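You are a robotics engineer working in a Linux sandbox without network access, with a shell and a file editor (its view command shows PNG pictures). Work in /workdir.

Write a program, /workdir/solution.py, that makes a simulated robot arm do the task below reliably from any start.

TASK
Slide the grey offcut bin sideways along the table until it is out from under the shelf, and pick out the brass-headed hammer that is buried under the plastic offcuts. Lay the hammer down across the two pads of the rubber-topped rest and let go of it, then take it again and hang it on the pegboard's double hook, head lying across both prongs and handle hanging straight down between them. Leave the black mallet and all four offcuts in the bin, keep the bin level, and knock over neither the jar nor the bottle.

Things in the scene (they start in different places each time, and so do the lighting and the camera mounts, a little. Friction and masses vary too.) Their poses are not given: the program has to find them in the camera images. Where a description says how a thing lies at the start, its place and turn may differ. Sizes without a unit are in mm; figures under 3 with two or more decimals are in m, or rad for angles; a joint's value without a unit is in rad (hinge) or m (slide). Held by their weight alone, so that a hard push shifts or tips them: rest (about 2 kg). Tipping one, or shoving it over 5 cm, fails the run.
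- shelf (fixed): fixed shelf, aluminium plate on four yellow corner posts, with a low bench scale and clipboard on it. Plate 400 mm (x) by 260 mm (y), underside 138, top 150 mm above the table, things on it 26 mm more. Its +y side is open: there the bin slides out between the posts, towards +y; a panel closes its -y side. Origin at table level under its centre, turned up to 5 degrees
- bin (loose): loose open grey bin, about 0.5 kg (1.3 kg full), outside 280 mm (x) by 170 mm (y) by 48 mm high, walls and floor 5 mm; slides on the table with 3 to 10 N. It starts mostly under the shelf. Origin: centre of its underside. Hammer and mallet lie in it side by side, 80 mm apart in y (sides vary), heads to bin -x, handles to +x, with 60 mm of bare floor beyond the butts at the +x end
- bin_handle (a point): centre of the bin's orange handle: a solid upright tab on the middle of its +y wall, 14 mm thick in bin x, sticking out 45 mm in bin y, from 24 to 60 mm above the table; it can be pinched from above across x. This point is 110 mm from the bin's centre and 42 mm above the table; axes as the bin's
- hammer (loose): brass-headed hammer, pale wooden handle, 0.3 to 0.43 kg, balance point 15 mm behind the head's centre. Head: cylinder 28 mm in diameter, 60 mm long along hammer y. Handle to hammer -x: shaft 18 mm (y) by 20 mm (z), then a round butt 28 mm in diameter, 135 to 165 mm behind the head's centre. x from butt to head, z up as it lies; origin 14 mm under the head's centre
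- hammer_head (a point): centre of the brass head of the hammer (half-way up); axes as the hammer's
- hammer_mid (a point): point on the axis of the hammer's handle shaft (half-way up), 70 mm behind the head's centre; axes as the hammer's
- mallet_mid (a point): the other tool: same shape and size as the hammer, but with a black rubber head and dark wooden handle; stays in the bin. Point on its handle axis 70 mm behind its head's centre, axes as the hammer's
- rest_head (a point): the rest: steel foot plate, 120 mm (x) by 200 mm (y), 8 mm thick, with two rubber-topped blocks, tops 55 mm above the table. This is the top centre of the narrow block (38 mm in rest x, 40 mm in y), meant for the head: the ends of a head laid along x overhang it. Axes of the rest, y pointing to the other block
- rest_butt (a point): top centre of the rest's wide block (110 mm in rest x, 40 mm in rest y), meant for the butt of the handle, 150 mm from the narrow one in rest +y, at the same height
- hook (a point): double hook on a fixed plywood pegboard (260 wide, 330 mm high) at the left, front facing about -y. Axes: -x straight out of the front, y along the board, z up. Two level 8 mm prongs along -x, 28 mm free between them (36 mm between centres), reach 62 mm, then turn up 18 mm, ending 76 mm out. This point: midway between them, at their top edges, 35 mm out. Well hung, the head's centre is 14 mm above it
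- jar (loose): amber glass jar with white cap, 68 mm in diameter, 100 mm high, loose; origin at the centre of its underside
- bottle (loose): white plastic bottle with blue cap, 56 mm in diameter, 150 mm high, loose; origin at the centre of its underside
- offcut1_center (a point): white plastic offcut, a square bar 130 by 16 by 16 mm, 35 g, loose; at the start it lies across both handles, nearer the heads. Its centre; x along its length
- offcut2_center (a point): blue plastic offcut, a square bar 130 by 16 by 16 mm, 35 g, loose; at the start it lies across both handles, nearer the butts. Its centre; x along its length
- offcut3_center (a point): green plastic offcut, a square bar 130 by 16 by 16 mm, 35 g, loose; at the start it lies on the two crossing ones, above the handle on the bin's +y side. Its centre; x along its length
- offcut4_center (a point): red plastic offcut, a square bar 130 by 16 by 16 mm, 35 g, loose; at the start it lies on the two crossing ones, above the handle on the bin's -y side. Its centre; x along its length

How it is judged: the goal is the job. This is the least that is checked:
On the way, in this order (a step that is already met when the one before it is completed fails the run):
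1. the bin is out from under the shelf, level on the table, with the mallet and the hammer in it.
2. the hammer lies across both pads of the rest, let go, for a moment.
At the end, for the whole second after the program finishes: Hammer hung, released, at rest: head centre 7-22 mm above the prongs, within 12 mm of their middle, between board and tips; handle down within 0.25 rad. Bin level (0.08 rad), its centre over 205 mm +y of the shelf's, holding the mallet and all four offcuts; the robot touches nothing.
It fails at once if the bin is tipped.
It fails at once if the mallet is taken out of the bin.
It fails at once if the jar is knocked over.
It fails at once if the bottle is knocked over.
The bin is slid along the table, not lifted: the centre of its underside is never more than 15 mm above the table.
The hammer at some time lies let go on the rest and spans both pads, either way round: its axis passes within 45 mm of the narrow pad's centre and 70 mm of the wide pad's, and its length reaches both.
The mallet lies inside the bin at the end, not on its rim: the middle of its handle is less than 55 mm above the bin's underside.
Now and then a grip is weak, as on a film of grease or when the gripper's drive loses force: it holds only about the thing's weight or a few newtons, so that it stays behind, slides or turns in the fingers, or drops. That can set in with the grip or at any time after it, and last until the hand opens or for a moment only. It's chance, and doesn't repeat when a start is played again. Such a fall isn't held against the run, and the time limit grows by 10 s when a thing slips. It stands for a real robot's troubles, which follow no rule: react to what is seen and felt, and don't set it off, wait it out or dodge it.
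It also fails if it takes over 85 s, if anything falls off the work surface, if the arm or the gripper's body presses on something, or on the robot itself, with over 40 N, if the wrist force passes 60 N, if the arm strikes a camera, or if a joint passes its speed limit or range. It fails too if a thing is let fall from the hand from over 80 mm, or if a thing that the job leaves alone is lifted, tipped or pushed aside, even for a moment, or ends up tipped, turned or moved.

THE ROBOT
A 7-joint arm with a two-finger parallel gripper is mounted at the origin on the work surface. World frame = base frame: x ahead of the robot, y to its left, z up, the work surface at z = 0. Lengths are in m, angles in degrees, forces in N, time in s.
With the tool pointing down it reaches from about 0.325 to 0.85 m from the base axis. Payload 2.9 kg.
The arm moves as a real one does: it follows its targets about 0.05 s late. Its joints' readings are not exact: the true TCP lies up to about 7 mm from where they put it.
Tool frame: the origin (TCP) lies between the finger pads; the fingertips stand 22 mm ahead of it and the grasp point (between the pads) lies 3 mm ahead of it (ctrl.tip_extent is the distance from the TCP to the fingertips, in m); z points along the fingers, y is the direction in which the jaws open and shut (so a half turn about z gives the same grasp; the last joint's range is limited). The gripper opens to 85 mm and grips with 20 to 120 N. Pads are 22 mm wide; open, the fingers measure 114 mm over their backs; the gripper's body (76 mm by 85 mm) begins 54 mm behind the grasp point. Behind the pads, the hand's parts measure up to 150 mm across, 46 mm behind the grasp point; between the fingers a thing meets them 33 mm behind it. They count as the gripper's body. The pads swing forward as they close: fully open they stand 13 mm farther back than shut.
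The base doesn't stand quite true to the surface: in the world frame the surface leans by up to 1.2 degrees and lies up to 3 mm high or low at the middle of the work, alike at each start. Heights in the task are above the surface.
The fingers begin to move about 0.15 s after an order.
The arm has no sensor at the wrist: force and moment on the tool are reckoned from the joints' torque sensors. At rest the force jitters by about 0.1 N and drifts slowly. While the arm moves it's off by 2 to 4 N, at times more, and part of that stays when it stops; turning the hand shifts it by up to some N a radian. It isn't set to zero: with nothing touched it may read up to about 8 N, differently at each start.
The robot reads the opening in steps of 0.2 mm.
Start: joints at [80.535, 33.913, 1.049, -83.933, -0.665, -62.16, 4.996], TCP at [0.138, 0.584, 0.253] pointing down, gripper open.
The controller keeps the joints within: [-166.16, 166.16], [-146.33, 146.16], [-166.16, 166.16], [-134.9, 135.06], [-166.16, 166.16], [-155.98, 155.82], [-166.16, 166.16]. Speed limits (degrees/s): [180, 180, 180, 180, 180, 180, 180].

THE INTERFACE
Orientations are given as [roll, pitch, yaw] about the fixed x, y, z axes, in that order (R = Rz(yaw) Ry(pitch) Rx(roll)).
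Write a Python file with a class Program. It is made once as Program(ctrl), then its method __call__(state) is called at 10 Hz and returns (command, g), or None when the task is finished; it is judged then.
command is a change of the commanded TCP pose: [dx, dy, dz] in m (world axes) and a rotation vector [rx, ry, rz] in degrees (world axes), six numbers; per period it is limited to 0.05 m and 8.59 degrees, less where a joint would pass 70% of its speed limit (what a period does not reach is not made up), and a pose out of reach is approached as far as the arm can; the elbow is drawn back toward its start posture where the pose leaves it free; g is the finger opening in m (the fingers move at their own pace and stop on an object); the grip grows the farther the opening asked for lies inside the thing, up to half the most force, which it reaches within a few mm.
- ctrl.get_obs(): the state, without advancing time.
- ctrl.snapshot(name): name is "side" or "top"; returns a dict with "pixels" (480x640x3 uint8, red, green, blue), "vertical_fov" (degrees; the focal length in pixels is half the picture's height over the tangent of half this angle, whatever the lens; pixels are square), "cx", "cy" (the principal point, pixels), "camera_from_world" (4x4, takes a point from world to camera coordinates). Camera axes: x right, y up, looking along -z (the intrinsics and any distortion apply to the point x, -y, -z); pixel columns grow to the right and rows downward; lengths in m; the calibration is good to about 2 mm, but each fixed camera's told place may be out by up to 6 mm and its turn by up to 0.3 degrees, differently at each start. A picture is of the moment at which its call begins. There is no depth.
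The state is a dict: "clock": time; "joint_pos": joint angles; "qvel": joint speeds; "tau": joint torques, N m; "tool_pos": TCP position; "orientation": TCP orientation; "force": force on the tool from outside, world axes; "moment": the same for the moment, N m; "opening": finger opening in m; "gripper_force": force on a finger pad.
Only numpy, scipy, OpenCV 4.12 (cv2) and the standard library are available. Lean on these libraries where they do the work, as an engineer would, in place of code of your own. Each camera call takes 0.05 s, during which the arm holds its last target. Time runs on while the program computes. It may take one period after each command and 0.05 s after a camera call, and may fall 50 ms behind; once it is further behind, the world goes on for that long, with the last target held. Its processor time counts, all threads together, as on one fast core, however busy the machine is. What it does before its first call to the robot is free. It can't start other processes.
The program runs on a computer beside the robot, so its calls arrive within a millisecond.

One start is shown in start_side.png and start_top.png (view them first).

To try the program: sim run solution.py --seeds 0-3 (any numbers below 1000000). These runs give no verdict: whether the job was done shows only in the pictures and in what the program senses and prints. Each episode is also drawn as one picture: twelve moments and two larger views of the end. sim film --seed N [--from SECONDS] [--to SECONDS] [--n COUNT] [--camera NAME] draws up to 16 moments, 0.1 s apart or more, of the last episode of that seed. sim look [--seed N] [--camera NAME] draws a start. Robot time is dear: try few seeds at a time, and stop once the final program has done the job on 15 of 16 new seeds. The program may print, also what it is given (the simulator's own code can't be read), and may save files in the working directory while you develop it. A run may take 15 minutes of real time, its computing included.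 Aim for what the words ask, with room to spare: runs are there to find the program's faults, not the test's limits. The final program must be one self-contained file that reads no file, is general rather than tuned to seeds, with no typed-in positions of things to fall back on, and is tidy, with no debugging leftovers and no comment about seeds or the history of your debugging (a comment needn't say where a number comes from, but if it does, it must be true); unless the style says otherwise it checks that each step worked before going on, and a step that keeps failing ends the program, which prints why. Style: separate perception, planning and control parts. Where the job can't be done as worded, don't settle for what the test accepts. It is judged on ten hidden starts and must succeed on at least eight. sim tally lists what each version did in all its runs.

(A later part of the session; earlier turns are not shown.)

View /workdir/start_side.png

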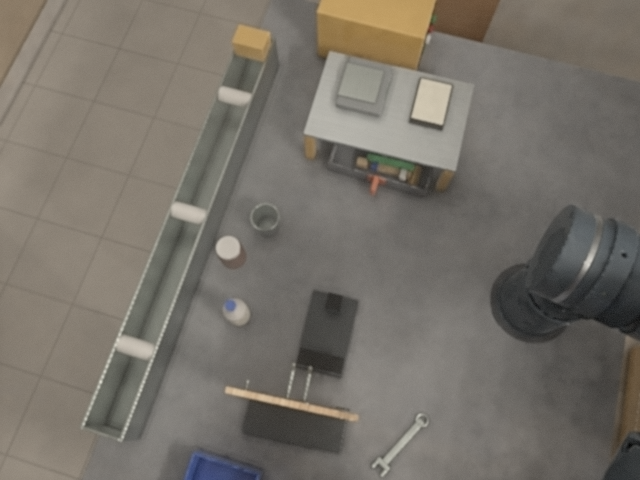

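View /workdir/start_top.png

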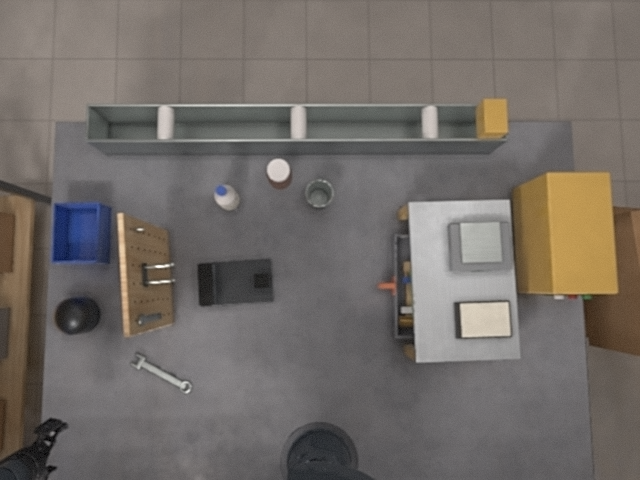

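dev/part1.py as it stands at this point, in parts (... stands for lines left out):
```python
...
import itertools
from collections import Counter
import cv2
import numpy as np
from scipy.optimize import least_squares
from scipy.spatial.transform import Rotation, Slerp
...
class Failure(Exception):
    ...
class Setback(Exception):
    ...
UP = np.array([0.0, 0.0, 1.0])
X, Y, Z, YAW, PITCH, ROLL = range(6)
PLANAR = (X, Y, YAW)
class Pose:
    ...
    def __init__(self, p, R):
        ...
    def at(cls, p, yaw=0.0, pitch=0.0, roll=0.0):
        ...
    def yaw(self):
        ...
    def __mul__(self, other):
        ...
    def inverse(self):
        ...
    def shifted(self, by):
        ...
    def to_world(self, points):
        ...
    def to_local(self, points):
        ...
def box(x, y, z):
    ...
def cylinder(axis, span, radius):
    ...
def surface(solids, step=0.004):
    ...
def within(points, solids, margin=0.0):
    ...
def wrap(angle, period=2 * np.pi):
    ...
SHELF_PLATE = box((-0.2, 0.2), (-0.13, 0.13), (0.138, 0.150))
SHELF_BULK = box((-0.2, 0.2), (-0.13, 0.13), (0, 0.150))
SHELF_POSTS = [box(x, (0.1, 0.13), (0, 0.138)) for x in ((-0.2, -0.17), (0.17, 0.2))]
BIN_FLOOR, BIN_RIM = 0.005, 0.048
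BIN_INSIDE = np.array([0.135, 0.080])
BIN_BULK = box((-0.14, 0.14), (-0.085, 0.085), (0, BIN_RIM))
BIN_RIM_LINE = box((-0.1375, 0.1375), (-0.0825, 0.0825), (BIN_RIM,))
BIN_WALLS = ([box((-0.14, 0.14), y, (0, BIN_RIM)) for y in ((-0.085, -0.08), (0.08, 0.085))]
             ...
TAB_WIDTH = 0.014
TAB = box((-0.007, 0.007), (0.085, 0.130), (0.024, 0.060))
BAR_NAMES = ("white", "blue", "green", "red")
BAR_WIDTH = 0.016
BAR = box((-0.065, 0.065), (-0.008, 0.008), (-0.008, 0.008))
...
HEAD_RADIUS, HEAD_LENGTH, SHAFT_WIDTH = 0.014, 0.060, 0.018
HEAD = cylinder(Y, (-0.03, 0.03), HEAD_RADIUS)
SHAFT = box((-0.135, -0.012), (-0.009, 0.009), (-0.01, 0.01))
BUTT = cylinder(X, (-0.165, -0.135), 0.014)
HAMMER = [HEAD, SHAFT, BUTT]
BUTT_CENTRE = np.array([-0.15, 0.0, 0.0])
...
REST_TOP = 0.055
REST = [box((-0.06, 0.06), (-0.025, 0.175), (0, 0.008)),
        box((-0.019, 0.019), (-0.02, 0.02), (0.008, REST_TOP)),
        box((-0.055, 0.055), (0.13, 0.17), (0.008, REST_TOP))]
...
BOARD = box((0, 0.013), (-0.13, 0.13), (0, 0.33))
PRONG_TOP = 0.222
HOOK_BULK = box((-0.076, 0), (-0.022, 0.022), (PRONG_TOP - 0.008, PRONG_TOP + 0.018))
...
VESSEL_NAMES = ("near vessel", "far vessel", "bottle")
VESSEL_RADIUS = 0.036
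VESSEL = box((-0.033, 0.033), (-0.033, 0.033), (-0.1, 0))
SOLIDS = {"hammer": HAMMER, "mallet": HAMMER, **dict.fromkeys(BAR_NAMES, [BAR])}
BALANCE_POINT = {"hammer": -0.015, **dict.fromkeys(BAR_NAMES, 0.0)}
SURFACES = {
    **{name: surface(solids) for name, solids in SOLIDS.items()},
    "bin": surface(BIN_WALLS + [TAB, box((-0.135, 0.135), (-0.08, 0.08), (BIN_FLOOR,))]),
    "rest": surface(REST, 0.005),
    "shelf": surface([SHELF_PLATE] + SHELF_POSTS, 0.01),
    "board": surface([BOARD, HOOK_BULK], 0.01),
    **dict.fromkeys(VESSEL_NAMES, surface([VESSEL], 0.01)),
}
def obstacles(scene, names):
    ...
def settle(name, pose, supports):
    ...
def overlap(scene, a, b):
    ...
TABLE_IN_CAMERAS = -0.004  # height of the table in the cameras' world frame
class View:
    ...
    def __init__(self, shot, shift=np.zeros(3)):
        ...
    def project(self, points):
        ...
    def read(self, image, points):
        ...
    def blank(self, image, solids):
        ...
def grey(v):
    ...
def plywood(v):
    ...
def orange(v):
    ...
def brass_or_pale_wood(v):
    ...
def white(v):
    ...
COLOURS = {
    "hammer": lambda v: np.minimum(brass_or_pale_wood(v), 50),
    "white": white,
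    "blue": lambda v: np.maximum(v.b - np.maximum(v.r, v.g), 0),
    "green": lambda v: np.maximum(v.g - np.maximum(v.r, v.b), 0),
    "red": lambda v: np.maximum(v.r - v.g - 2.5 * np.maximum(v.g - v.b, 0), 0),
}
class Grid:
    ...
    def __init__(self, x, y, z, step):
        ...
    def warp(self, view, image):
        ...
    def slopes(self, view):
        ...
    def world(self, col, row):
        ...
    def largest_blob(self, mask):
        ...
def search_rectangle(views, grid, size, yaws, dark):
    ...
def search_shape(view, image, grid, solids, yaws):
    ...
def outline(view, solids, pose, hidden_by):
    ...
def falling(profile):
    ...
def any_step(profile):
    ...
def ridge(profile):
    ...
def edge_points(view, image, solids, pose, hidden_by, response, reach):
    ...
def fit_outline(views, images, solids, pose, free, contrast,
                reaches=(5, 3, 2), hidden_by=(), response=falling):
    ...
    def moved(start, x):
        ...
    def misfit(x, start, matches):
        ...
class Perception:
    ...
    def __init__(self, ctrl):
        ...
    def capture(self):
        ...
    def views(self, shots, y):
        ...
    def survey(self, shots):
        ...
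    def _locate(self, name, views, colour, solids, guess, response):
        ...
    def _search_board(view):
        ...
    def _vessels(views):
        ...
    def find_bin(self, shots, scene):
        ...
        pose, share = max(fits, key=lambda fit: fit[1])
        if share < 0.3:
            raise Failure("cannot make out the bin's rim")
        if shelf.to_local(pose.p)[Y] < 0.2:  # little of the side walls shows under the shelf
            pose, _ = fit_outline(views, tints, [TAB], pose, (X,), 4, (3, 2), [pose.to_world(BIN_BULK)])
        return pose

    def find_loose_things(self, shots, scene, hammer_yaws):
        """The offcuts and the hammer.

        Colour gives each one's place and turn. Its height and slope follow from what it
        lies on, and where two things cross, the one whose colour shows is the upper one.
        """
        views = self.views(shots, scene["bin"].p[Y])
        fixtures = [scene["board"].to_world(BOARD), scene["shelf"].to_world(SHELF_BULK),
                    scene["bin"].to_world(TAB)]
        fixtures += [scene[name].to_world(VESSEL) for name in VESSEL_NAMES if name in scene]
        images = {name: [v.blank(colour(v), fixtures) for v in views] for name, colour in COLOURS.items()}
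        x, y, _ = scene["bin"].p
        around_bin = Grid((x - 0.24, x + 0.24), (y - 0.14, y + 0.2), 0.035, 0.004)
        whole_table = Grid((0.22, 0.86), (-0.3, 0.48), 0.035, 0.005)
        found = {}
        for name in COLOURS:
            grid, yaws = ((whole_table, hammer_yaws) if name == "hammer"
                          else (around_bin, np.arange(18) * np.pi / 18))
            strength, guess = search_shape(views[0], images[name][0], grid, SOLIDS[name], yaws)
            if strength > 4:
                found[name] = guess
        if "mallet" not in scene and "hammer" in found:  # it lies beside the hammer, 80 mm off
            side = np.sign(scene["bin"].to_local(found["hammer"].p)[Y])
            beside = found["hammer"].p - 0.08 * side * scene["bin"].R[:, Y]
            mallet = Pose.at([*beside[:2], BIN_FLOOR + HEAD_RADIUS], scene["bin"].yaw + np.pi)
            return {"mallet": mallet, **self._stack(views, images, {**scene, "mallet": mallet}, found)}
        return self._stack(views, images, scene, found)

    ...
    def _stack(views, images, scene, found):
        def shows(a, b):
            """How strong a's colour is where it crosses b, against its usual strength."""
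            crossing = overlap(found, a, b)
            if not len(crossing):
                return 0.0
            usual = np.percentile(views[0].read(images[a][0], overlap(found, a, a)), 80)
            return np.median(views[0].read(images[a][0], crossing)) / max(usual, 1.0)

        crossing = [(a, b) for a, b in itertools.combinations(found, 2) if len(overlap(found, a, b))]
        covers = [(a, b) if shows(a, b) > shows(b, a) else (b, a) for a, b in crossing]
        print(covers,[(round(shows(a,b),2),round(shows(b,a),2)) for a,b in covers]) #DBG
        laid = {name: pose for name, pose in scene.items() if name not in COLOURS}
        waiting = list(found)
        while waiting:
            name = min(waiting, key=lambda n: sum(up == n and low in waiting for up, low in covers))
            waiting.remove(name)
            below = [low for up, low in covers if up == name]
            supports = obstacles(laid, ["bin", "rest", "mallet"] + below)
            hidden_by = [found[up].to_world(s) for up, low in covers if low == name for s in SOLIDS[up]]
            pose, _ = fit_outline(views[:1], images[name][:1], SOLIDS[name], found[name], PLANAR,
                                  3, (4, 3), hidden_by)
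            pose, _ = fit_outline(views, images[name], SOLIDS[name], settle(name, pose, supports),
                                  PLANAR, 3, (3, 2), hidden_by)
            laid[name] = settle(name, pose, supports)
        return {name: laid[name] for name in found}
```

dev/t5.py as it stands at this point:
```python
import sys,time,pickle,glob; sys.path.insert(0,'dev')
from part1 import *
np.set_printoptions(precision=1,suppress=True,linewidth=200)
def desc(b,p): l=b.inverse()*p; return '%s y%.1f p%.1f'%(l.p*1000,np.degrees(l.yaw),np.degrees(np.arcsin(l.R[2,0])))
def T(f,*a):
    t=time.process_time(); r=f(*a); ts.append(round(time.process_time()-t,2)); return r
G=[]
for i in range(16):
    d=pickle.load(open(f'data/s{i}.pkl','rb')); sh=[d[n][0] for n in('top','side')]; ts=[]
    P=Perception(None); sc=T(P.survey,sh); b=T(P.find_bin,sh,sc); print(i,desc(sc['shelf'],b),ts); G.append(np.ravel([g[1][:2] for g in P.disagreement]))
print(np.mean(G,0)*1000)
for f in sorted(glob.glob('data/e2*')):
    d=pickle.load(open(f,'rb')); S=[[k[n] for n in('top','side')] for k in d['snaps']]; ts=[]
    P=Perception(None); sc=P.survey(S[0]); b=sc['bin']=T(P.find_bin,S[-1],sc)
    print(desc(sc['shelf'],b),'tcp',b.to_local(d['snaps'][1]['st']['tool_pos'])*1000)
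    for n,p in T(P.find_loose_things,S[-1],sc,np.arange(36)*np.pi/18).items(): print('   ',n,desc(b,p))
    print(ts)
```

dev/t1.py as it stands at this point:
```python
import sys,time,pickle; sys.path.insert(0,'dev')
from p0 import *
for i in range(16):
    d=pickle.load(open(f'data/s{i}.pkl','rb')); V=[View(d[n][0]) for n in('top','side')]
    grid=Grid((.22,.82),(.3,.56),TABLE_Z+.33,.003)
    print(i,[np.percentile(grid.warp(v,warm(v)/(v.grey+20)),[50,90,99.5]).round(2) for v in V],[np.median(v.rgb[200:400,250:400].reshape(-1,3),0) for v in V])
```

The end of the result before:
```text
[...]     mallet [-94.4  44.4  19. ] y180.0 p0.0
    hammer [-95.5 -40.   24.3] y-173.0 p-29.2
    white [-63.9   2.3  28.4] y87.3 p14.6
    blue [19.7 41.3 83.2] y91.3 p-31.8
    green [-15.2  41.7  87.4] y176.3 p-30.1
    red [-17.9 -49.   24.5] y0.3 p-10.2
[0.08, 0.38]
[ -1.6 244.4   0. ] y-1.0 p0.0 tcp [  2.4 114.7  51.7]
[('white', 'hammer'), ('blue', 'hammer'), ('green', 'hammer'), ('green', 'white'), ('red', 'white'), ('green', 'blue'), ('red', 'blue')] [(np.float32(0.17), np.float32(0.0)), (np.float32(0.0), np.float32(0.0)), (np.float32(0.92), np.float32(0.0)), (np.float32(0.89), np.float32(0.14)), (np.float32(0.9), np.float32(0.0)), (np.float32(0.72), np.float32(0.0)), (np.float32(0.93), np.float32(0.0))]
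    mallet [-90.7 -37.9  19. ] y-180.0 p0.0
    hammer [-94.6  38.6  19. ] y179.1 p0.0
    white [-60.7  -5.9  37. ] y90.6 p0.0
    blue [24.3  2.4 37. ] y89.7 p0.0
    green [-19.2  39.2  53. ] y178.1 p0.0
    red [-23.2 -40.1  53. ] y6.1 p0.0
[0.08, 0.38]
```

```bash
cd /workdir; python3 - <<'E'
s=open('dev/part1.py').read()
a=s.index('        if "mallet" not in scene and'); b=s.index("        laid = {name: pose for")
s=s[:a]+'''        for name in set(found) & set(BAR_NAMES):
            found[name] = self._slide_to_ends(views[0], images[name][0], found, name)
        laid = {name: pose for name, pose in scene.items() if name not in COLOURS}
        if "mallet" not in laid and "hammer" in found:  # it lies on the bin's other side
            x, y, _ = laid["bin"].to_local(found["hammer"].p)
            laid["mallet"] = laid["bin"] * Pose.at([x, -0.04 * np.sign(y), BIN_FLOOR + HEAD_RADIUS], np.pi)
        return self._stack(views, images, laid, found)

    @staticmethod
    def _slide_to_ends(view, image, found, name):
        """Shift a bar along itself onto its colour, allowing for stretches that other bars hide."""
        along = np.linspace(-0.12, 0.12, 121)
        line = found[name].to_world(along[:, None] * [1, 0, 0])
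        colour = view.read(image, line)
        evidence = np.minimum(colour / max(np.percentile(colour, 85), 1.0), 0.6)
        for other in set(found) & set(BAR_NAMES) - {name}:
            hidden = within(found[other].to_local(line), [BAR], 0.005)
            evidence[hidden] = np.maximum(evidence[hidden], 0.3)
        best = along[np.convolve(evidence, np.ones(65), "same").argmax()]
        return found[name] * Pose.at([best, 0, 0])

    @staticmethod
    def _stack(views, images, laid, found):
        """Add the found things to the scene from the bottom up, refining each at its height."""
        def shows(name, points):
            usual = np.percentile(views[0].read(images[name][0], overlap(found, name, name)), 80)
            return np.mean(views[0].read(images[name][0], points)) / max(usual, 1.0)

        covers = []  # (upper, lower); in doubt, the order in which they lie at the start
        for a, b in itertools.combinations(found, 2):
            crossing = np.vstack([overlap(found, a, b), overlap(found, b, a)])
            if len(crossing):
                covers.append((a, b) if shows(a, crossing) > shows(b, crossing) + 0.25 else (b, a))
'''+s[s.index("        waiting = list(found)"):]
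s=s.replace("        return {name: laid[name] for name in found}\n","        return laid\n")
s=s.replace('def find_loose_things(self, shots, scene, hammer_yaws):\n        """The offcuts and the hammer.','def find_loose_things(self, shots, scene, hammer_yaws):\n        """The scene with the offcuts and the hammer as they lie now; unseen ones are left out.')
open('dev/part1.py','w').write(s)
E
sed -i "s/.items(): print('   ',n,desc(b,p))/.items():\n        if n in COLOURS: print('   ',n,desc(b,p))/" dev/t5.py
OMP_NUM_THREADS=1 python3 dev/t5.py | tail -n +18
```

```text
[-20.7 238.4   0. ] y-0.5 p0.0 tcp [ -1.  117.1  52.7]
    hammer [-93.2 -39.4  19. ] y179.5 p0.0
    white [-63.2   2.6  37. ] y89.8 p0.0
    blue [18.8  5.2 37. ] y91.6 p0.0
    green [-13.5  35.9  53. ] y4.7 p0.0
    red [-23.  -39.4  53. ] y0.1 p0.0
[0.07, 0.38]
[  5.9 239.8   0. ] y-3.1 p0.0 tcp [-10.  117.2  53. ]
    hammer [-94.4 -39.1  19. ] y179.3 p0.0
    white [-62.4  -2.3  37. ] y89.6 p0.0
    blue [20.7  9.1 37. ] y88.7 p0.0
    green [-12.9  38.2  53. ] y174.8 p0.0
    red [-23.7 -45.8  53. ] y2.4 p0.0
[0.04, 0.34]
[ 13.4 243.4   0. ] y-0.7 p0.0 tcp [ -2.5 113.6  51.5]
    hammer [-96.1 -37.7  19. ] y-178.4 p0.0
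    white [-64.5   4.5  37. ] y90.7 p0.0
    blue [17.4 -6.3 37. ] y92.3 p0.0
    green [-22.2  35.5  53. ] y175.4 p0.0
    red [-20. -40.  53.] y-1.3 p0.0
[0.07, 0.35]
[-17.1 243.9   0. ] y-0.1 p0.0 tcp [ -2.5 114.   52.2]
    hammer [-94.5  39.4  19. ] y179.1 p0.0
    white [-62.4   1.3  37. ] y88.7 p0.0
    blue [17.6 -0.6 37. ] y86.5 p0.0
    green [-20.7  38.1  53. ] y2.1 p0.0
    red [-21.1 -40.9  53. ] y173.9 p0.0
[0.05, 0.28]
[-18.2 242.7   0. ] y-0.1 p0.0 tcp [ -2.8 114.8  52. ]
    hammer [-94.4 -40.4  19. ] y-178.8 p0.0
    white [-63.6   0.9  37. ] y87.7 p0.0
    blue [22.  -4.5 37. ] y92.1 p0.0
    green [-20.3  38.6  53. ] y173.7 p0.0
    red [-17.  -43.9  53. ] y2.4 p0.0
[0.07, 0.3]
[ -1.6 244.4   0. ] y-1.0 p0.0 tcp [  2.4 114.7  51.7]
    hammer [-94.6  38.6  19. ] y179.1 p0.0
    white [-60.7  -5.9  37. ] y90.6 p0.0
    blue [24.3  2.4 37. ] y89.7 p0.0
    green [-19.2  39.2  53. ] y178.1 p0.0
    red [-23.2 -40.1  53. ] y6.1 p0.0
[0.07, 0.31]
```

```bash
cd /workdir; sed -i 's/for name in set(found) & set(BAR_NAMES):/for name in (n for n in BAR_NAMES if n in found):/; s/for other in set(found) & set(BAR_NAMES) - {name}:/for other in (n for n in BAR_NAMES if n in found and n != name):/' dev/part1.py
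cat > dev/part2.py <<'E'


# ======================================================================================
# Planning. A hand pose is that of the grasp point: z along the fingers, y across the jaws.
# ======================================================================================

DOWN = Pose.at(np.zeros(3), roll=np.pi)
PARK = np.array([0.29, 0.05, 0.28])  # from here the arm hides nothing from either camera
HOVER_HEIGHT = 0.105                 # the fingertips then clear the bin, the rest and their loads
FINGERTIP = 0.019                    # ahead of the grasp point, jaws shut
FINGER_THICKNESS = 0.0145
MAX_WRIST_TURN = np.radians(130)     # hand yaw to either side of the arm's own bearing
BIN_OUT = 0.215                      # shelf centre to bin centre when the bin is just clear
BAY_SLOTS = (0.105, 0.085)           # bin x of the two stacks on the bare floor
HEAD_GRIP_TILT = np.radians(35)
MARGINS = (np.array([0.005, 0.006, 0.0025]), np.array([0.002, 0.003, 0.002]))


class Grasp:
    """A hand pose on a thing, the opening to come with, and the thing's pose in the hand."""

    def __init__(self, thing, width, opening, along=0.0, short=0.0, tilt=0.0, lean=0.0, flip=False):
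        """The jaws shut across the thing's y axis, at `along` on its x axis.

        The grasp point stops `short` of that axis. `tilt` turns the hand about the jaw axis,
        `lean` about the thing's axis; a leaning hand rolls the thing square as it shuts.
        """
        square = (Pose.at([along, 0, 0], pitch=tilt) * DOWN
                  * Pose.at([0, 0, -short], np.pi * flip))
        self.hand = thing * Pose.at(np.zeros(3), roll=lean) * square
        self.held = square.inverse()
        self.width, self.opening = width, opening

    def placing(self, thing):
        """The hand pose that puts the held thing at the given pose."""
        return thing * self.held.inverse()


def hand_solids(width, opening):
    """The room the hand takes while it shuts from `opening` to `width`."""
    swing_back = 0.0572 - np.sqrt(0.0575 ** 2 - (width / 2 - 0.0055) ** 2)
    fingers = [box((-0.011, 0.011), side * np.array([width / 2 + 0.007, opening / 2 + FINGER_THICKNESS]),
                   (-0.025, FINGERTIP - swing_back)) for side in (-1, 1)]
    knuckle = opening / 2 + 0.033
    return fingers + [box((-0.02, 0.02), (-knuckle, knuckle), (-0.06, -0.025)),
                      box((-0.02, 0.02), (-0.068, 0.068), (-0.1, -0.06)),
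                      box((-0.04, 0.04), (-0.043, 0.043), (-0.27, -0.054)),
                      box((-0.11, 0.11), (-0.11, 0.11), (-0.41, -0.27))]


def is_clear(points, pose, solids, margin):
    above_table = pose.to_world(np.vstack(solids))[:, Z].min() > margin[Z]
    return above_table and not within(pose.to_local(points), solids, margin).any()


def surroundings(scene, name, centre, radius):
    """Points on everything but the named thing, near a place."""
    points = obstacles(scene, [other for other in scene if other != name])
    return points[np.linalg.norm((points - centre)[:, :2], axis=1) < radius]


def hover(hand):
    """The hand drawn back along its fingers, to where it may travel sideways."""
    back = max(0.04, (HOVER_HEIGHT - hand.p[Z]) / -hand.R[Z, Z])
    return hand * Pose.at([0, 0, -back])


def wrist_can_reach(hand):
    return abs(hand.yaw - np.arctan2(hand.p[Y], hand.p[X])) < MAX_WRIST_TURN


def halfway(a, b):
    """The hand pose midway between two, turning the way that the wrist allows."""
    unturned = [Pose.at(np.zeros(3), -pose.yaw).R @ pose.R for pose in (a, b)]
    slant = Rotation.from_matrix(unturned).mean().as_matrix()
    return Pose.at((a.p + b.p) / 2, (a.yaw + b.yaw) / 2) * Pose(np.zeros(3), slant)


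def first_clear_grasp(scene, name, grasps):
    """The first of the grasps that the hand can come straight down to, or None."""
    grasps = [grasp for grasp in grasps if wrist_can_reach(grasp.hand)]
    points = surroundings(scene, name, scene[name].p, 0.35)
    for margin in MARGINS:
        for grasp in grasps:
            solids = hand_solids(grasp.width, grasp.opening)
            way_in = np.linspace(grasp.hand.p, hover(grasp.hand).p, 4)
            if all(is_clear(points, Pose(p, grasp.hand.R), solids, margin) for p in way_in):
                return grasp
    return None


def flips_by_turn(thing, yaw):
    """The two ways round to take a thing, the one nearer to the given hand yaw first."""
    return sorted((False, True), key=lambda flip: abs(wrap(thing.yaw + np.pi * flip) - yaw))


def leans_from_shelf(scene, name):
    """Leans to try: upright first, then tipped away from the shelf."""
    away = -np.sign(scene[name].R[:, Y] @ scene["shelf"].R[:, Y])
    return away * np.radians([0, 10, 18])


def plan_tab_grasp(bin_pose):
    """Pinch the tab with the hand tilted away from the shelf."""
    tab = bin_pose * Pose.at([0, 0.116, 0.047], np.pi / 2)
    return Grasp(tab, TAB_WIDTH, 0.045, tilt=np.radians(12))


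def plan_pull(scene):
    """Bin poses from where it is to well clear of the shelf, keeping away from other things.

    Dynamic programming over sideways shift and turn, level by level along the shelf's y.
    """
    shelf, start = scene["shelf"], scene["shelf"].inverse() * scene["bin"]

    def rim(pose, solid):
        return shelf.to_local(pose.to_world(surface([solid * [1, 1, 0]], 0.008)))[:, :2]

    def gap(points, solid, y):
        """Distance from a box of the bin to the nearest of the points, for each state."""
        dx, dy = points[:, 0] - shifts[:, None], points[:, 1] - y
        cos, sin = np.cos(turns)[:, None], np.sin(turns)[:, None]
        local = np.stack([cos * dx + sin * dy, cos * dy - sin * dx], -1)
        out = np.maximum(solid.min(0)[:2] - local, local - solid.max(0)[:2])
        return (np.linalg.norm(np.maximum(out, 0), axis=-1) + np.minimum(out.max(-1), 0)).min(1)

    def penalty(gaps, wanted):
        return 400 * np.maximum(wanted - gaps, 0) ** 2

    shifts, turns = (a.ravel() for a in np.meshgrid(np.arange(-0.09, 0.061, 0.005),
                                                    np.radians(np.arange(-8, 8.1, 2))))
    posts = np.vstack([rim(shelf, post) for post in SHELF_POSTS])
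    foot = rim(scene["rest"], REST[0])
    foot = foot[foot[:, Y] < foot[:, Y].min() + 0.025]
    head_room = rim(scene["rest"], box((-0.056, 0.056), (-0.018, 0.02), (0,)))
    block = rim(scene["rest"], REST[1])
    vessels = shelf.to_local([scene[name].p for name in VESSEL_NAMES if name in scene])[:, :2]
    pinched_tab = box((-0.031, 0.031), (0.1, 0.133), (0,))
    hand_over_bay = box((0.1, 0.173), (-0.04, 0.04), (0,))

    step_cost = (2 * (shifts[:, None] - shifts) ** 2 + 0.2 * (turns[:, None] - turns) ** 2) / 0.1
    cost = (2 * (shifts - start.p[X]) ** 2 + 0.2 * (turns - start.yaw) ** 2) / 0.1
    levels = [y for y in (0.115, 0.14, 0.165, 0.19, 0.21, 0.226, 0.238, 0.25, 0.262, 0.275)
              if y > start.p[Y] + 0.008]
    routes, endings = [[] for _ in shifts], []
    for y in levels:
        vessel_gap = gap(vessels, BIN_BULK, y) - VESSEL_RADIUS
        cost = (cost + penalty(gap(posts, BIN_BULK, y), 0.012) + 3 * penalty(vessel_gap, 0.02)
                + 3 * penalty(gap(foot, BIN_BULK, y), 0.012) + penalty(gap(block, pinched_tab, y), 0.012))
        routes = [route + [(x, y, turn)] for route, x, turn in zip(routes, shifts, turns)]
        if y > BIN_OUT + 0.01:
            total = (cost + 2 * (levels[-1] - y) + 3 * turns ** 2 + penalty(gap(head_room, TAB, y), 0.005)
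                     + penalty(gap(vessels, hand_over_bay, y) - VESSEL_RADIUS, 0.012))
            endings.append((total.min(), routes[total.argmin()]))
        options = cost[None] + step_cost
        cost, routes = options.min(1), [routes[k] for k in options.argmin(1)]
    return [shelf * Pose.at([x, y, 0], turn) for x, y, turn in min(endings)[1]]


def bin_is_out(scene):
    corners = scene["shelf"].to_local(scene["bin"].to_world(BIN_BULK))
    return corners[:, Y].min() > 0.125 and scene["shelf"].to_local(scene["bin"].p)[Y] > BIN_OUT


def is_in_bin(scene, name):
    ends = scene["bin"].to_local(scene[name].to_world([[-0.06, 0, 0], [0.06, 0, 0]]))
    return bool((np.abs(ends[:, :2]) < BIN_INSIDE).all())


def lies_on(scene, upper, lower):
    """Whether one thing crosses above another."""
    over, under = overlap(scene, upper, lower), overlap(scene, lower, upper)
    if not len(over):
        return False
    return over[:, Z].mean() > (under[:, Z].mean() if len(under) else scene[lower].p[Z] + 0.01) + 0.004


def bars_to_move(scene):
    """Offcuts that lie on the hammer, are astray, or lie on such a one; the uppermost first."""
    bars = [name for name in BAR_NAMES if name in scene]
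    chosen = [name for name in bars if not is_in_bin(scene, name)
              or "hammer" in scene and lies_on(scene, name, "hammer")]
    for lower in chosen:  # the list grows while it is walked
        chosen += [name for name in bars if name not in chosen and lies_on(scene, name, lower)]
    order = []
    while chosen:
        order.append(min(chosen, key=lambda name: sum(lies_on(scene, other, name)
                                                      for other in chosen if other != name)))
        chosen.remove(order[-1])
    return order


def plan_bar_grasp(scene, name, hand_yaw):
    bar = scene[name]
    flip = next(f for f in flips_by_turn(bar, hand_yaw)
                if wrist_can_reach(Grasp(bar, 0, 0, flip=f).hand))
    return first_clear_grasp(scene, name, (
        Grasp(bar, BAR_WIDTH, opening, along, short, 0, lean, flip)
        for along in (0, 0.015, -0.015, 0.03, -0.03, 0.045, -0.045)
        for lean in leans_from_shelf(scene, name)
        for opening, short in ((0.042, 0.016), (0.034, 0.017), (0.03, 0.0195))))


def plan_bar_place(scene, name, grasp):
    """The lowest pose over the bare floor at which the bar and the fingers have room."""
    yaw = min((scene["bin"].yaw + turn for turn in (-np.pi / 2, np.pi / 2)),
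              key=lambda y: abs(grasp.placing(Pose.at(np.zeros(3), y)).yaw - grasp.hand.yaw))
    points = surroundings(scene, name, scene["bin"].to_world([BAY_SLOTS[0], 0, 0]), 0.1)
    fingers, margin = hand_solids(BAR_WIDTH, BAR_WIDTH + 0.007)[:2], np.array([0.003, 0.003, 0.0025])
    best = None
    for slot in BAY_SLOTS:
        for z in np.arange(0.09, 0.015, -0.001):
            bar = Pose.at(scene["bin"].to_world([slot, 0, z]), yaw)
            if not (is_clear(points, bar, [BAR], margin)
                    and is_clear(points, grasp.placing(bar), fingers, margin)):
                break
            if best is None or z < best.p[Z] - 1e-4:
                best = bar
    if best is None:
        raise Failure("no room for the offcuts at the end of the bin")
    return best


def hammer_on_rest(scene):
    return scene["rest"] * Pose.at([0, 0, REST_TOP + HEAD_RADIUS], -np.pi / 2)


def is_on_rest(scene):
    """Whether the head lies squarely on the narrow block and the butt on the wide one."""
    head, butt = scene["rest"].to_local(scene["hammer"].to_world([np.zeros(3), BUTT_CENTRE]))
    return abs(head[X]) < 0.01 and abs(head[Y]) < 0.016 and abs(butt[X]) < 0.035 and butt[Y] > 0.12


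def plan_shaft_grasp(scene):
    """Take the shaft as near to the balance point as there is room."""
    hammer = scene["hammer"]
    flips = sorted((False, True), key=lambda flip: abs(wrap(hammer.yaw + np.pi * flip)))
    return first_clear_grasp(scene, "hammer", (
        Grasp(hammer, SHAFT_WIDTH, opening, along, short, tilt, lean, flips[0])
        for tilt in np.radians([0, 20, -20, 35, -35])
        for along in (-0.036, -0.05, -0.07, -0.09)
        for lean in leans_from_shelf(scene, "hammer")
        for opening, short in ((0.042, 0.0105), (0.034, 0.014))))


def plan_head_grasp(scene):
    """Take the head by its ends, the fingers pointing down and towards the butt."""
    return first_clear_grasp(scene, "hammer", (
        Grasp(scene["hammer"], HEAD_LENGTH, opening, 0, short, HEAD_GRIP_TILT, flip=True)
        for short in (-0.002, 0.004, 0.01) for opening in (0.082, 0.072)))


def plan_carry(scene, name, grasp, goal):
    """Hand poses from the pick to above the goal, as low as the load passes everything."""
    lifted, above = hover(grasp.hand), hover(grasp.placing(goal))
    route = [lifted]
    nearness = scene["board"].to_local(lifted.p)[X] + 0.22
    if nearness > 0:  # get away from the pegboard before turning
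        route.append(lifted.shifted(-nearness * scene["board"].R[:, X]))
    middle = halfway(route[-1], above)
    if name == "hammer":  # the handle swings round well short of the jar and the bottle
        middle.p[X] = min(middle.p[X], 0.48)
    else:  # an offcut turns over the middle of the bin
        middle.p -= scene["bin"].to_local(middle.p)[Y] * scene["bin"].R[:, Y]
    route += [middle, above]
    swept = route[1:]
    for _ in range(2):
        swept = swept + [halfway(a, b) for a, b in itertools.pairwise(swept)]
    points = surroundings(scene, name, middle.p, 0.5)
    for z in np.arange(HOVER_HEIGHT, 0.21, 0.012):
        raised = [Pose([*pose.p[:2], max(z, pose.p[Z])], pose.R) for pose in swept]
        if all(is_clear(points, pose * grasp.held, SOLIDS[name], np.full(3, 0.015)) for pose in raised):
            break
    return [Pose([*pose.p[:2], max(z, pose.p[Z])], pose.R) for pose in route]


def hammer_at_hook(scene, out, lift):
    """The hammer upright, its head `out` from the board and `lift` above its hung height."""
    return scene["board"] * Pose.at([-out, 0, PRONG_TOP + HEAD_RADIUS + lift], pitch=-np.pi / 2)


def plan_upending(scene, grasp, goal):
    """Hand poses that lift the hammer off the rest and spin its handle downwards."""
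    end = grasp.placing(goal)
    lifted = grasp.hand.shifted(0.03 * UP)
    spot = scene["board"].to_world([-0.27, 0, 0.23])
    spot[X] = min(spot[X], 0.54)
    axis = lifted.R[:, Z] + end.R[:, Z]
    quarters = [Rotation.from_rotvec(side * np.pi / 2 * axis / np.linalg.norm(axis)).as_matrix() @ lifted.R
                for side in (-1, 1)]
    middle = Pose(spot, max(quarters, key=lambda R: R[X, X]))
    return [lifted, middle, end]


# ======================================================================================
# Control. The motions are generators that yield one command per period.
# ======================================================================================

PERIOD = 0.1
FAST, CAREFUL, SLOW = 0.4, 0.12, 0.04  # m/s
TURN_RATE = np.radians(80)
SMOOTHING = np.array([1, 2, 2, 1]) / 6
GRASP_POINT = 0.003  # ahead of the TCP


def table_height(p):
    """The table's z in the arm's own readings, as found by touching it with the fingertips."""
    return -0.0067 + 0.002 * (p[X] - 0.45) + 0.007 * p[Y]


class Blocked(Setback):
    """The hand or its load ran into something."""


class Arm:
    """Follows paths of hand poses, watching the wrist force and the grip."""

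    def __init__(self):
        self.state = None
        self.target = None         # the TCP pose commanded so far
        self.opening = 0.085
        self.load_width = None     # of the thing in the jaws
        self.offset = np.zeros(3)  # the arm's readings less the cameras'

    def _to_tcp(self, hand):
        return Pose(hand.p + self.offset + table_height(hand.p) * UP - GRASP_POINT * hand.R[:, Z], hand.R)

    @property
    def hand(self):
        p = self.target.p + GRASP_POINT * self.target.R[:, Z] - self.offset
        return Pose(p - table_height(p) * UP, self.target.R)

    def sync(self):
        """Take the measured pose as the commanded one; the arm must be still and free."""
        self.target = Pose.at(self.state["tool_pos"], *np.radians(self.state["orientation"][::-1]))

    def _command(self, tcp):
        turn = Rotation.from_matrix(tcp.R @ self.target.R.T).as_rotvec(degrees=True)
        command = np.r_[tcp.p - self.target.p, turn]
        self.target = tcp
        return command, self.opening

    def wait(self, seconds):
        for _ in range(round(seconds / PERIOD)):
            yield self._command(self.target)

    def _trajectory(self, legs):
        """TCP poses, one per period, along (hand pose, speed) legs with rounded corners."""
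        poses, times = [self.target], [0.0]
        for hand, speed in legs:
            tcp = self._to_tcp(hand)
            turn = Rotation.from_matrix(tcp.R @ poses[-1].R.T).magnitude()
            times.append(times[-1] + max(np.linalg.norm(tcp.p - poses[-1].p) / speed, turn / TURN_RATE, 1e-3))
            poses.append(tcp)
        lead = len(SMOOTHING) - 1
        ticks = np.pad(np.linspace(0, times[-1], int(np.ceil(times[-1] / PERIOD)) + 1)[1:], lead, "edge")
        ticks[:lead] = 0
        places = np.c_[tuple(np.interp(ticks, times, axis) for axis in np.transpose([p.p for p in poses]))]
        turns = Slerp(times, Rotation.from_matrix([p.R for p in poses]))(ticks)
        return [Pose(SMOOTHING @ places[k:k + lead + 1], turns[k:k + lead + 1].mean(SMOOTHING).as_matrix())
                for k in range(len(ticks) - lead)]

    def move(self, *legs, force_limit=25.0):
        """Follow the legs. On a collision the hand backs off a little before Blocked is raised."""
        free_force, trail = self.state["force"], [self.target]
        for tcp in self._trajectory(legs):
            yield self._command(tcp)
            trail.append(tcp)
            if np.linalg.norm(self.state["force"] - free_force) > force_limit:
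                yield self._command(trail[max(len(trail) - 3, 0)])
                raise Blocked("the hand met resistance")
            if self.load_width and self.state["opening"] < self.load_width - 0.0017:
                self.load_width = None
                yield from self.wait(0.2)
                raise Setback("the load slipped out of the fingers")

    def grip(self, width, squeeze):
        """Shut the jaws on a thing of known width, asking for `squeeze` less than that."""
        self.opening = width - squeeze
        yield from self.wait(0.3)
        for _ in range(12):
            before = self.state["opening"]
            yield from self.wait(PERIOD)
            if abs(self.state["opening"] - before) < 0.0005:
                break
        if not width - 0.002 < self.state["opening"] < width + 0.008:
            raise Setback(f"the jaws shut to {1000 * self.state['opening']:.1f} mm, not {1000 * width:.0f} mm")
        self.load_width = self.state["opening"]

    def release(self, opening):
        self.opening, self.load_width = opening, None
        yield from self.wait(0.3)
        for _ in range(8):
            if self.state["opening"] > opening - 0.003:
                break
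            yield from self.wait(PERIOD)


# ======================================================================================
# Task: look, choose the step that the scene calls for, do it, and look again
# ======================================================================================

MAX_TRIES = 4


class Task:
    def __init__(self, perception, arm):
        self.perception, self.arm = perception, arm
        self.scene = {}
        self.last_put = None  # (name, pose) of what the hand last put down in good order

    def run(self):
        shots = self.perception.capture()
        self.arm.sync()
        yield from self.arm.move((self.arm.hand.shifted(0.005 * UP), CAREFUL))
        self.scene = self.perception.survey(shots)
        self.scene["bin"] = self.perception.find_bin(shots, self.scene)
        yield from self.arm.wait(0.3)
        self.arm.sync()
        tries = Counter()
        step = self.pull_bin
        while step:
            label = step.__name__.replace("_", " ")
            tries[label] += 1
            if tries[label] > MAX_TRIES:
                raise Failure(f"'{label}' did not work in {MAX_TRIES} tries")
            self.report(label)
            try:
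                yield from step()
            except Setback as setback:
                self.report(f"setback: {setback}")
                yield from self.let_go_and_back_off()
            step = yield from self.look()
        self.report("done: the hammer hangs on the hook and the offcuts are in the bin")

    def report(self, text):
        print(f"{self.arm.state['clock']:5.1f} s  {text}")

    def look(self):
        """Park, update the scene, and return the next step (None when the job is done)."""
        park = Pose.at(PARK, np.clip(self.arm.hand.yaw, -0.8, 0.8)) * DOWN
        yield from self.arm.move((halfway(self.arm.hand, park), FAST), (park, FAST))
        shots = self.perception.capture()
        scene = self.scene
        scene["bin"] = self.perception.find_bin(shots, scene)
        if not bin_is_out(scene):
            return self.pull_bin
        yaws = (np.arange(36) * np.pi / 18 if "mallet" in scene
                else scene["bin"].yaw + np.radians([175, 180, 185]))
        scene = self.scene = self.perception.find_loose_things(shots, scene, yaws)
        self.trim_offset()
        if bars_to_move(scene):
            return self.move_offcuts
        if self.last_put and self.last_put[0] == "hook":
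            return None
        if "hammer" not in scene:
            raise Failure("cannot find the hammer")
        return self.hang_hammer if is_on_rest(scene) else self.lay_hammer_on_rest

    def trim_offset(self):
        """The jaws centre what they hold, so where it is now seen tells the cameras' error."""
        if self.last_put and self.last_put[0] in self.scene:
            name, grasp, hand = self.last_put
            error = hand.p - grasp.placing(self.scene[name]).p
            print("TRIM", name, (error * 1000).round(1), (self.arm.offset * 1000).round(1)) #DBG
            across = hand.R[:, Y] * [1, 1, 0]
            if np.linalg.norm(error) < 0.015:
                self.arm.offset = self.arm.offset + (error @ across) * across
            self.last_put = None

    def let_go_and_back_off(self):
        if self.arm.load_width and self.arm.hand.p[Z] > HOVER_HEIGHT + 0.01:
            raise Failure("blocked with a load that is too high to let go of")
        yield from self.arm.release(self.arm.state["opening"] + 0.012)
        yield from self.arm.move((hover(self.arm.hand), CAREFUL), force_limit=40)

    def pick(self, grasp, squeeze, via=()):
        above = hover(grasp.hand)
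        start = via[-1] if via else self.arm.hand
        self.arm.opening = grasp.opening
        yield from self.arm.move(*((pose, FAST) for pose in (*via, halfway(start, above), above)),
                                 (above * Pose.at([0, 0, 0.01]), SLOW * 1.5), (grasp.hand, CAREFUL))
        yield from self.arm.wait(0.1)
        yield from self.arm.grip(grasp.width, squeeze)

    def carry_and_put(self, name, grasp, goal):
        route = plan_carry(self.scene, name, grasp, goal)
        final = grasp.placing(goal)
        yield from self.arm.move((route[0], CAREFUL), *((pose, 0.25) for pose in route[1:]),
                                 (final.shifted(0.015 * UP), CAREFUL))
        try:
            yield from self.arm.move((final, SLOW), force_limit=10)
            yield from self.arm.wait(0.1)
        except Blocked:
            self.report("touched down early")
        hand = self.arm.hand
        yield from self.arm.release(grasp.width + (0.016 if name == "hammer" else 0.007))
        yield from self.arm.move((hover(hand), 0.2))
        return hand

    def pull_bin(self):
        grasp, route = plan_tab_grasp(self.scene["bin"]), plan_pull(self.scene)
        print("ROUTE", [(np.round(self.scene["shelf"].to_local(p.p)[:2] * 1000).tolist(), round(np.degrees(p.yaw - self.scene["shelf"].yaw))) for p in route]) #DBG
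        in_hand = self.scene["bin"].inverse() * grasp.hand
        yield from self.pick(grasp, 0.005, via=[Pose(PARK, grasp.hand.R)])
        ease = 0.001 * UP  # never press the bin onto the table
        yield from self.arm.move((grasp.hand.shifted(ease), SLOW),
                                 *(((pose * in_hand).shifted(ease), CAREFUL) for pose in route), force_limit=35)
        yield from self.arm.wait(0.1)
        hand = self.arm.hand
        yield from self.arm.release(0.028)
        yield from self.arm.move((hover(hand), 0.2))
        grasp.held = in_hand.inverse()
        self.last_put = ("bin", grasp, hand)

    def move_offcuts(self):
        scene = self.scene
        for name in bars_to_move(scene):
            grasp = plan_bar_grasp(scene, name, self.arm.hand.yaw)
            if grasp is None:
                raise Failure(f"no room for the fingers beside the {name} offcut")
            goal = plan_bar_place(scene, name, grasp)
            print("BAR", name, (scene["bin"].to_local(grasp.hand.p) * 1000).round(), grasp.hand.R[:, 2].round(2), grasp.opening, (scene["bin"].to_local(goal.p) * 1000).round()) #DBG
            yield from self.pick(grasp, 0.0035)
            yield from self.carry_and_put(name, grasp, goal)
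            others = [n for n in BAR_NAMES if n != name]
            scene[name] = settle(name, goal, obstacles(scene, ["bin", "hammer", "mallet"] + others))

    def lay_hammer_on_rest(self):
        grasp = plan_shaft_grasp(self.scene)
        if grasp is None:
            raise Failure("no room for the fingers beside the hammer's shaft")
        yield from self.pick(grasp, 0.005)
        hand = yield from self.carry_and_put("hammer", grasp, hammer_on_rest(self.scene).shifted(0.003 * UP))
        self.last_put = ("hammer", grasp, hand)

    def hang_hammer(self):
        scene = self.scene
        grasp = plan_head_grasp(scene)
        if grasp is None:
            raise Failure("no room for the fingers beside the hammer's head")
        yield from self.pick(grasp, 0.005)
        lifted, middle, ready = plan_upending(scene, grasp, hammer_at_hook(scene, 0.115, 0.035))
        yield from self.arm.move((lifted, CAREFUL), (middle, 0.25), (ready, 0.25))
        yield from self.arm.wait(0.4)
        self.perception.capture()
        yield from self.arm.move((grasp.placing(hammer_at_hook(scene, 0.04, 0.035)), SLOW * 1.5), force_limit=10)
        yield from self.arm.move((grasp.placing(hammer_at_hook(scene, 0.04, 0.006)), SLOW), force_limit=10)
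        yield from self.arm.wait(0.2)
        self.perception.capture()
        yield from self.arm.release(0.085)
        yield from self.arm.move((self.arm.hand * Pose.at([0, 0, -0.09]), CAREFUL))
        self.last_put = ("hook",)


class Program:
    def __init__(self, ctrl):
        self.arm = Arm()
        self.commands = Task(Perception(ctrl), self.arm).run()

    def __call__(self, state):
        self.arm.state = state
        try:
            return next(self.commands, None)
        except (Failure, Setback) as reason:
            print(f"stopped: {reason}")
            return None
E
cat > dev/wrap.py <<'E'


import pickle, time
_P = Program
class Program(_P):
    def __init__(s, ctrl):
        s.log=[]; s.snaps=[]; s.id=None
        s.arm=Arm(); per=Perception(ctrl); s.task=Task(per,s.arm); s.commands=s.task.run()
        cap=per.capture
        def capture():
            sh=cap(); s.snaps.append(dict(shots=sh,st=s.arm.state,hand=(s.arm.hand.p,s.arm.hand.R) if s.arm.target else None,offset=s.arm.offset.copy(),scene={k:(v.p,v.R) for k,v in s.task.scene.items()})); s.dirty=True; return sh
        per.capture=capture
    def __call__(s, st):
        if s.id is None: s.id='%07d'%int(abs(st['force'][0])*1e6); print('ID',s.id)
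        t=time.process_time()
        r=super().__call__(st)
        s.log.append(dict(st,cp=s.arm.target.p,g=s.arm.opening,cpu=time.process_time()-t))
        if r is None or s.dirty or np.linalg.norm(st['force'])>25:
            s.dirty=False; pickle.dump(dict(log=s.log,snaps=s.snaps),open('/workdir/data/r_%s.pkl'%s.id,'wb'))
        return r
E
cat > dev/mk.sh <<'E'
cd /workdir; cat dev/part1.py dev/part2.py > dev/full.py; cat dev/full.py dev/wrap.py > dev/run.py; grep -v '#DBG' dev/full.py > solution.py
E
sh dev/mk.sh
cat > dev/t6.py <<'E'
import sys,time,pickle,glob; sys.path.insert(0,'dev')
from full import *
np.set_printoptions(precision=1,suppress=True,linewidth=200)
def T(f,*a):
    t=time.process_time(); r=f(*a); ts.append(round(time.process_time()-t,2)); return r
for i in range(16):
    d=pickle.load(open(f'data/s{i}.pkl','rb')); sh=[d[n][0] for n in('top','side')]; ts=[]
    P=Perception(None); sc=P.survey(sh); sc['bin']=P.find_bin(sh,sc); r=T(plan_pull,sc)
    def gp(pts,sol,p):
        l=p.to_local(pts)[:,:2]; o=np.maximum(sol.min(0)[:2]-l,l-sol.max(0)[:2]); return 1000*(np.linalg.norm(np.maximum(o,0),axis=1)+np.minimum(o.max(1),0)).min()
    g=[min(gp(pts,BIN_BULK,p) for p in r)-k for pts,k in((np.array([sc[n].p for n in VESSEL_NAMES]),36),(obstacles(sc,['rest']),0),(sc['shelf'].to_world(surface(SHELF_POSTS)),0))]
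    print(i,' '.join('%d,%d,%d'%(*np.round(sc['shelf'].to_local(p.p)[:2]*1000),round(np.degrees(p.yaw-sc['shelf'].yaw))) for p in [sc['bin']]+r),np.array(g),ts)
for f in sorted(glob.glob('data/e2*')):
    d=pickle.load(open(f,'rb')); S=[[k[n] for n in('top','side')] for k in d['snaps']]; ts=[]
    P=Perception(None); sc=P.survey(S[0]); b=sc['bin']=P.find_bin(S[-1],sc); sc=P.find_loose_things(S[-1],sc,[np.pi])
    y=.8
    for n in T(bars_to_move,sc):
        g=T(plan_bar_grasp,sc,n,y); goal=T(plan_bar_place,sc,n,g); r=T(plan_carry,sc,n,g,goal); y=r[-1].yaw
        print(n,b.to_local(g.hand.p)*1000,g.hand.R[1,2].round(2),g.opening,b.to_local(goal.p)*1000,[(int(p.p[2]*1000),int(np.degrees(p.yaw))) for p in r])
        sc[n]=settle(n,goal,obstacles(sc,['bin','hammer','mallet']+[k for k in BAR_NAMES if k!=n]))
    g=T(plan_shaft_grasp,sc); r=T(plan_carry,sc,'hammer',g,hammer_on_rest(sc));print(bars_to_move(sc),b.to_local(g.hand.p)*1000,g.hand.R[1,2].round(2),g.opening,[(int(p.p[2]*1000),int(np.degrees(p.yaw))) for p in r])
    sc['hammer']=hammer_on_rest(sc); g=T(plan_head_grasp,sc); print(g and (g.opening,g.held.p*1000,np.degrees(g.hand.yaw)),ts)
E
OMP_NUM_THREADS=1 python3 dev/t6.py
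```

```text
0 -7,79,-1 -15,115,2 -20,140,6 -25,165,8 -25,190,8 -30,210,8 -30,226,8 -35,238,6 -45,250,4 -50,262,2 -55,275,0 [18.1 39.   8.5] [0.15]
1 12,89,1 5,115,0 0,140,-2 -5,165,-4 -10,190,-6 -25,210,-6 -40,226,-6 -50,238,-6 -55,250,-4 -60,262,-2 -65,275,0 [21.6 39.2  9.7] [0.16]
2 -18,77,-3 -15,115,-2 -15,140,-2 -15,165,-2 -15,190,-2 -15,210,-2 -20,226,-2 -25,238,-2 -25,250,-2 -25,262,-2 -25,275,0 [32.1 68.4 12.1] [0.13]
3 6,78,-2 5,115,-4 0,140,-4 -5,165,-4 -10,190,-4 -10,210,-4 -15,226,-4 -20,238,-4 -20,250,-4 [21.8 27.1 14.4] [0.13]
4 5,84,-3 5,115,-2 0,140,-2 -5,165,-2 -10,190,0 -15,210,0 -15,226,0 -15,238,0 -15,250,0 -15,262,0 -15,275,0 [19.3 30.5 15. ] [0.13]
5 -16,79,-2 -15,115,0 -15,140,0 -15,165,0 -15,190,0 -15,210,0 -15,226,0 -15,238,0 -15,250,0 -15,262,0 -15,275,0 [130.9 134.4  15. ] [0.14]
6 20,83,-1 15,115,0 15,140,0 15,165,0 15,190,0 15,210,0 15,226,0 15,238,0 15,250,0 15,262,0 15,275,0 [101.3 103.   15. ] [0.13]
7 -7,88,2 -10,115,0 -10,140,-2 -10,165,-4 -10,190,-6 -35,210,-8 -55,226,-6 -65,238,-6 -70,250,-4 -75,262,-2 -80,275,0 [19.4 54.2 12. ] [0.14]
8 15,79,-1 15,115,0 15,140,0 15,165,0 15,190,0 15,210,0 15,226,0 15,238,0 15,250,0 15,262,0 15,275,0 [81.4 56.4 15. ] [0.14]
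9 7,89,3 5,115,2 0,140,0 -5,165,0 -10,190,0 -15,210,0 -20,226,0 -25,238,0 -30,250,0 -35,262,0 -40,275,0 [64.9 29.6 14.9] [0.13]
10 0,75,1 -5,115,0 -10,140,0 -15,165,0 -15,190,0 -15,210,0 -20,226,0 -25,238,0 -30,250,0 -30,262,0 -30,275,0 [23.2 86.  14.9] [0.13]
11 -7,77,-3 -10,115,-2 -15,140,-2 -15,165,-2 -15,190,-2 -15,210,-2 -20,226,-2 -25,238,0 -30,250,0 -35,262,0 -40,275,0 [26.7 90.9 12.1] [0.1]
12 -12,88,-3 -10,115,-2 -10,140,-2 -10,165,-2 -10,190,-2 -10,210,-2 -10,226,-2 -10,238,-2 -10,250,-2 -10,262,-2 -10,275,0 [ 76.2 136.2  17.1] [0.14]
13 -16,89,-3 -15,115,-2 -15,140,-2 -15,165,-2 -15,190,-2 -15,210,-2 -15,226,-2 -15,238,-2 -15,250,-2 -15,262,-2 -15,275,0 [ 72.  121.1  12.1] [0.11]
14 6,82,1 10,115,0 15,140,-2 20,165,-4 25,190,-6 30,210,-6 40,226,-2 [20.   9.6  6.2] [0.14]
15 2,74,-1 0,115,0 -5,140,0 -10,165,0 -15,190,0 -20,210,0 -40,226,0 -65,238,0 -85,250,2 -90,262,2 -90,275,2 [59.2 12.8 10. ] [0.14]
red [-23.  -36.6  68.8] -0.17 0.042 [105.   0.  16.] [(108, -2), (106, 42), (105, 87)]
green [-13.5  35.9  69. ] -0.0 0.042 [85. -0. 27.] [(109, 2), (107, 44), (105, 87)]
white [-63.2   2.6  56.5] -0.0 0.03 [105.   0.  32.] [(105, 87), (105, 87), (105, 87)]
blue [18.8  5.2 53. ] -0.0 0.042 [85. -0. 43.] [(105, 88), (105, 88), (105, 87)]
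[] [-57.2 -37.3  32.8] -0.17 0.034 [(105, -3), (113, 45), (123, 94)]
(0.082, array([ 0., -0., -2.]), np.float64(94.07689672729941)) [0.01, 0.05, 0.15, 0.01, 0.03, 0.15, 0.01, 0.04, 0.16, 0.01, 0.03, 0.11, 0.01, 0.05, 0.02, 0.02]
red [-23.8 -43.   68.8] -0.17 0.042 [105.  -0.  16.] [(108, -4), (106, 39), (105, 83)]
green [-12.9  38.2  70. ] 0.0 0.034 [85. -0. 26.] [(110, -12), (107, -54), (105, -96)]
white [-62.4  -2.3  56.5] -0.0 0.03 [105.  -0.  32.] [(105, -97), (105, -97), (105, -96)]
blue [20.7  9.1 53. ] -0.0 0.042 [85. -0. 43.] [(105, -98), (105, -97), (105, -96)]
[] [-58.4 -37.   32.8] -0.17 0.034 [(105, -7), (113, 41), (123, 90)]
(0.082, array([ 0., -0., -2.]), np.float64(90.09270155038081)) [0.01, 0.04, 0.15, 0.01, 0.04, 0.14, 0.01, 0.04, 0.14, 0.01, 0.03, 0.11, 0.01, 0.05, 0.02, 0.03]
red [-19.9 -37.2  68.8] -0.17 0.042 [105.  -0.  16.] [(108, -2), (106, -47), (105, -91)]
green [-22.2  35.5  69. ] 0.0 0.042 [85.  0. 27.] [(109, -6), (107, -48), (105, -91)]
white [-64.5   4.5  56.5] -0.0 0.03 [105.  -0.  32.] [(105, -90), (105, -91), (105, -91)]
blue [17.4 -6.3 56.5] 0.0 0.03 [85.  0. 40.] [(105, -89), (105, -90), (105, -91)]
[] [-60.1 -36.7  29.5] 0.0 0.042 [(105, 0), (112, 48), (119, 96)]
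(0.082, array([ 0., -0., -2.]), np.float64(96.67859110702385)) [0.01, 0.05, 0.15, 0.01, 0.03, 0.13, 0.01, 0.04, 0.16, 0.01, 0.04, 0.1, 0.01, 0.03, 0.02, 0.02]
green [-20.7  38.1  70. ] -0.0 0.034 [105.  -0.  16.] [(141, 0), (141, 43), (141, 87)]
red [-20.8 -38.1  68.8] -0.17 0.042 [85. -0. 27.] [(108, -8), (106, -50), (105, -92)]
white [-62.4   1.3  56.5] -0.0 0.03 [105.  -0.  32.] [(152, -93), (152, -93), (152, -92)]
blue [17.6 -0.6 53. ] -0.0 0.042 [85. -0. 43.] [(105, -95), (105, -94), (105, -92)]
[] [-58.5  38.8  33. ] 0.0 0.034 [(105, -3), (113, 42), (123, 88)]
(0.082, array([ 0., -0., -2.]), np.float64(88.30540512557063)) [0.01, 0.04, 0.15, 0.02, 0.04, 0.14, 0.01, 0.04, 0.15, 0.03, 0.03, 0.11, 0.01, 0.04, 0.02, 0.03]
red [-17.1 -41.1  68.8] -0.17 0.042 [105.  -0.  16.] [(108, 2), (106, 46), (105, 90)]
green [-20.3  38.6  70. ] 0.0 0.034 [85. -0. 26.] [(110, -5), (107, -47), (105, -89)]
white [-63.6   0.9  56.5] -0.0 0.03 [105.  -0.  32.] [(105, -91), (105, -90), (105, -89)]
blue [22.  -4.5 53. ] 0.0 0.042 [85. -0. 43.] [(105, -87), (105, -88), (105, -89)]
[] [-58.4 -37.2  32.8] -0.17 0.034 [(105, 1), (113, 44), (122, 87)]
(0.082, array([ 0., -0., -2.]), np.float64(87.02028884536152)) [0.01, 0.04, 0.17, 0.01, 0.03, 0.14, 0.01, 0.04, 0.15, 0.01, 0.03, 0.12, 0.01, 0.05, 0.02, 0.02]
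green [-19.2  39.2  70. ] 0.0 0.034 [105.  -0.  16.] [(110, -6), (107, -50), (105, -94)]
red [-23.5 -37.3  68.8] -0.17 0.042 [85. -0. 27.] [(108, 1), (106, 43), (105, 85)]
white [-60.7  -5.9  56.5] -0.0 0.03 [105.  -0.  32.] [(105, 86), (105, 85), (105, 85)]
blue [24.3  2.4 53. ] -0.0 0.042 [85. -0. 43.] [(105, 85), (105, 85), (105, 85)]
[] [-58.5  38.2  29.5] 0.0 0.042 [(105, -5), (112, 42), (119, 90)]
(0.082, array([ 0., -0., -2.]), np.float64(90.05652336543324)) [0.01, 0.04, 0.15, 0.01, 0.05, 0.13, 0.01, 0.04, 0.13, 0.01, 0.03, 0.11, 0.01, 0.04, 0.02, 0.02]
```

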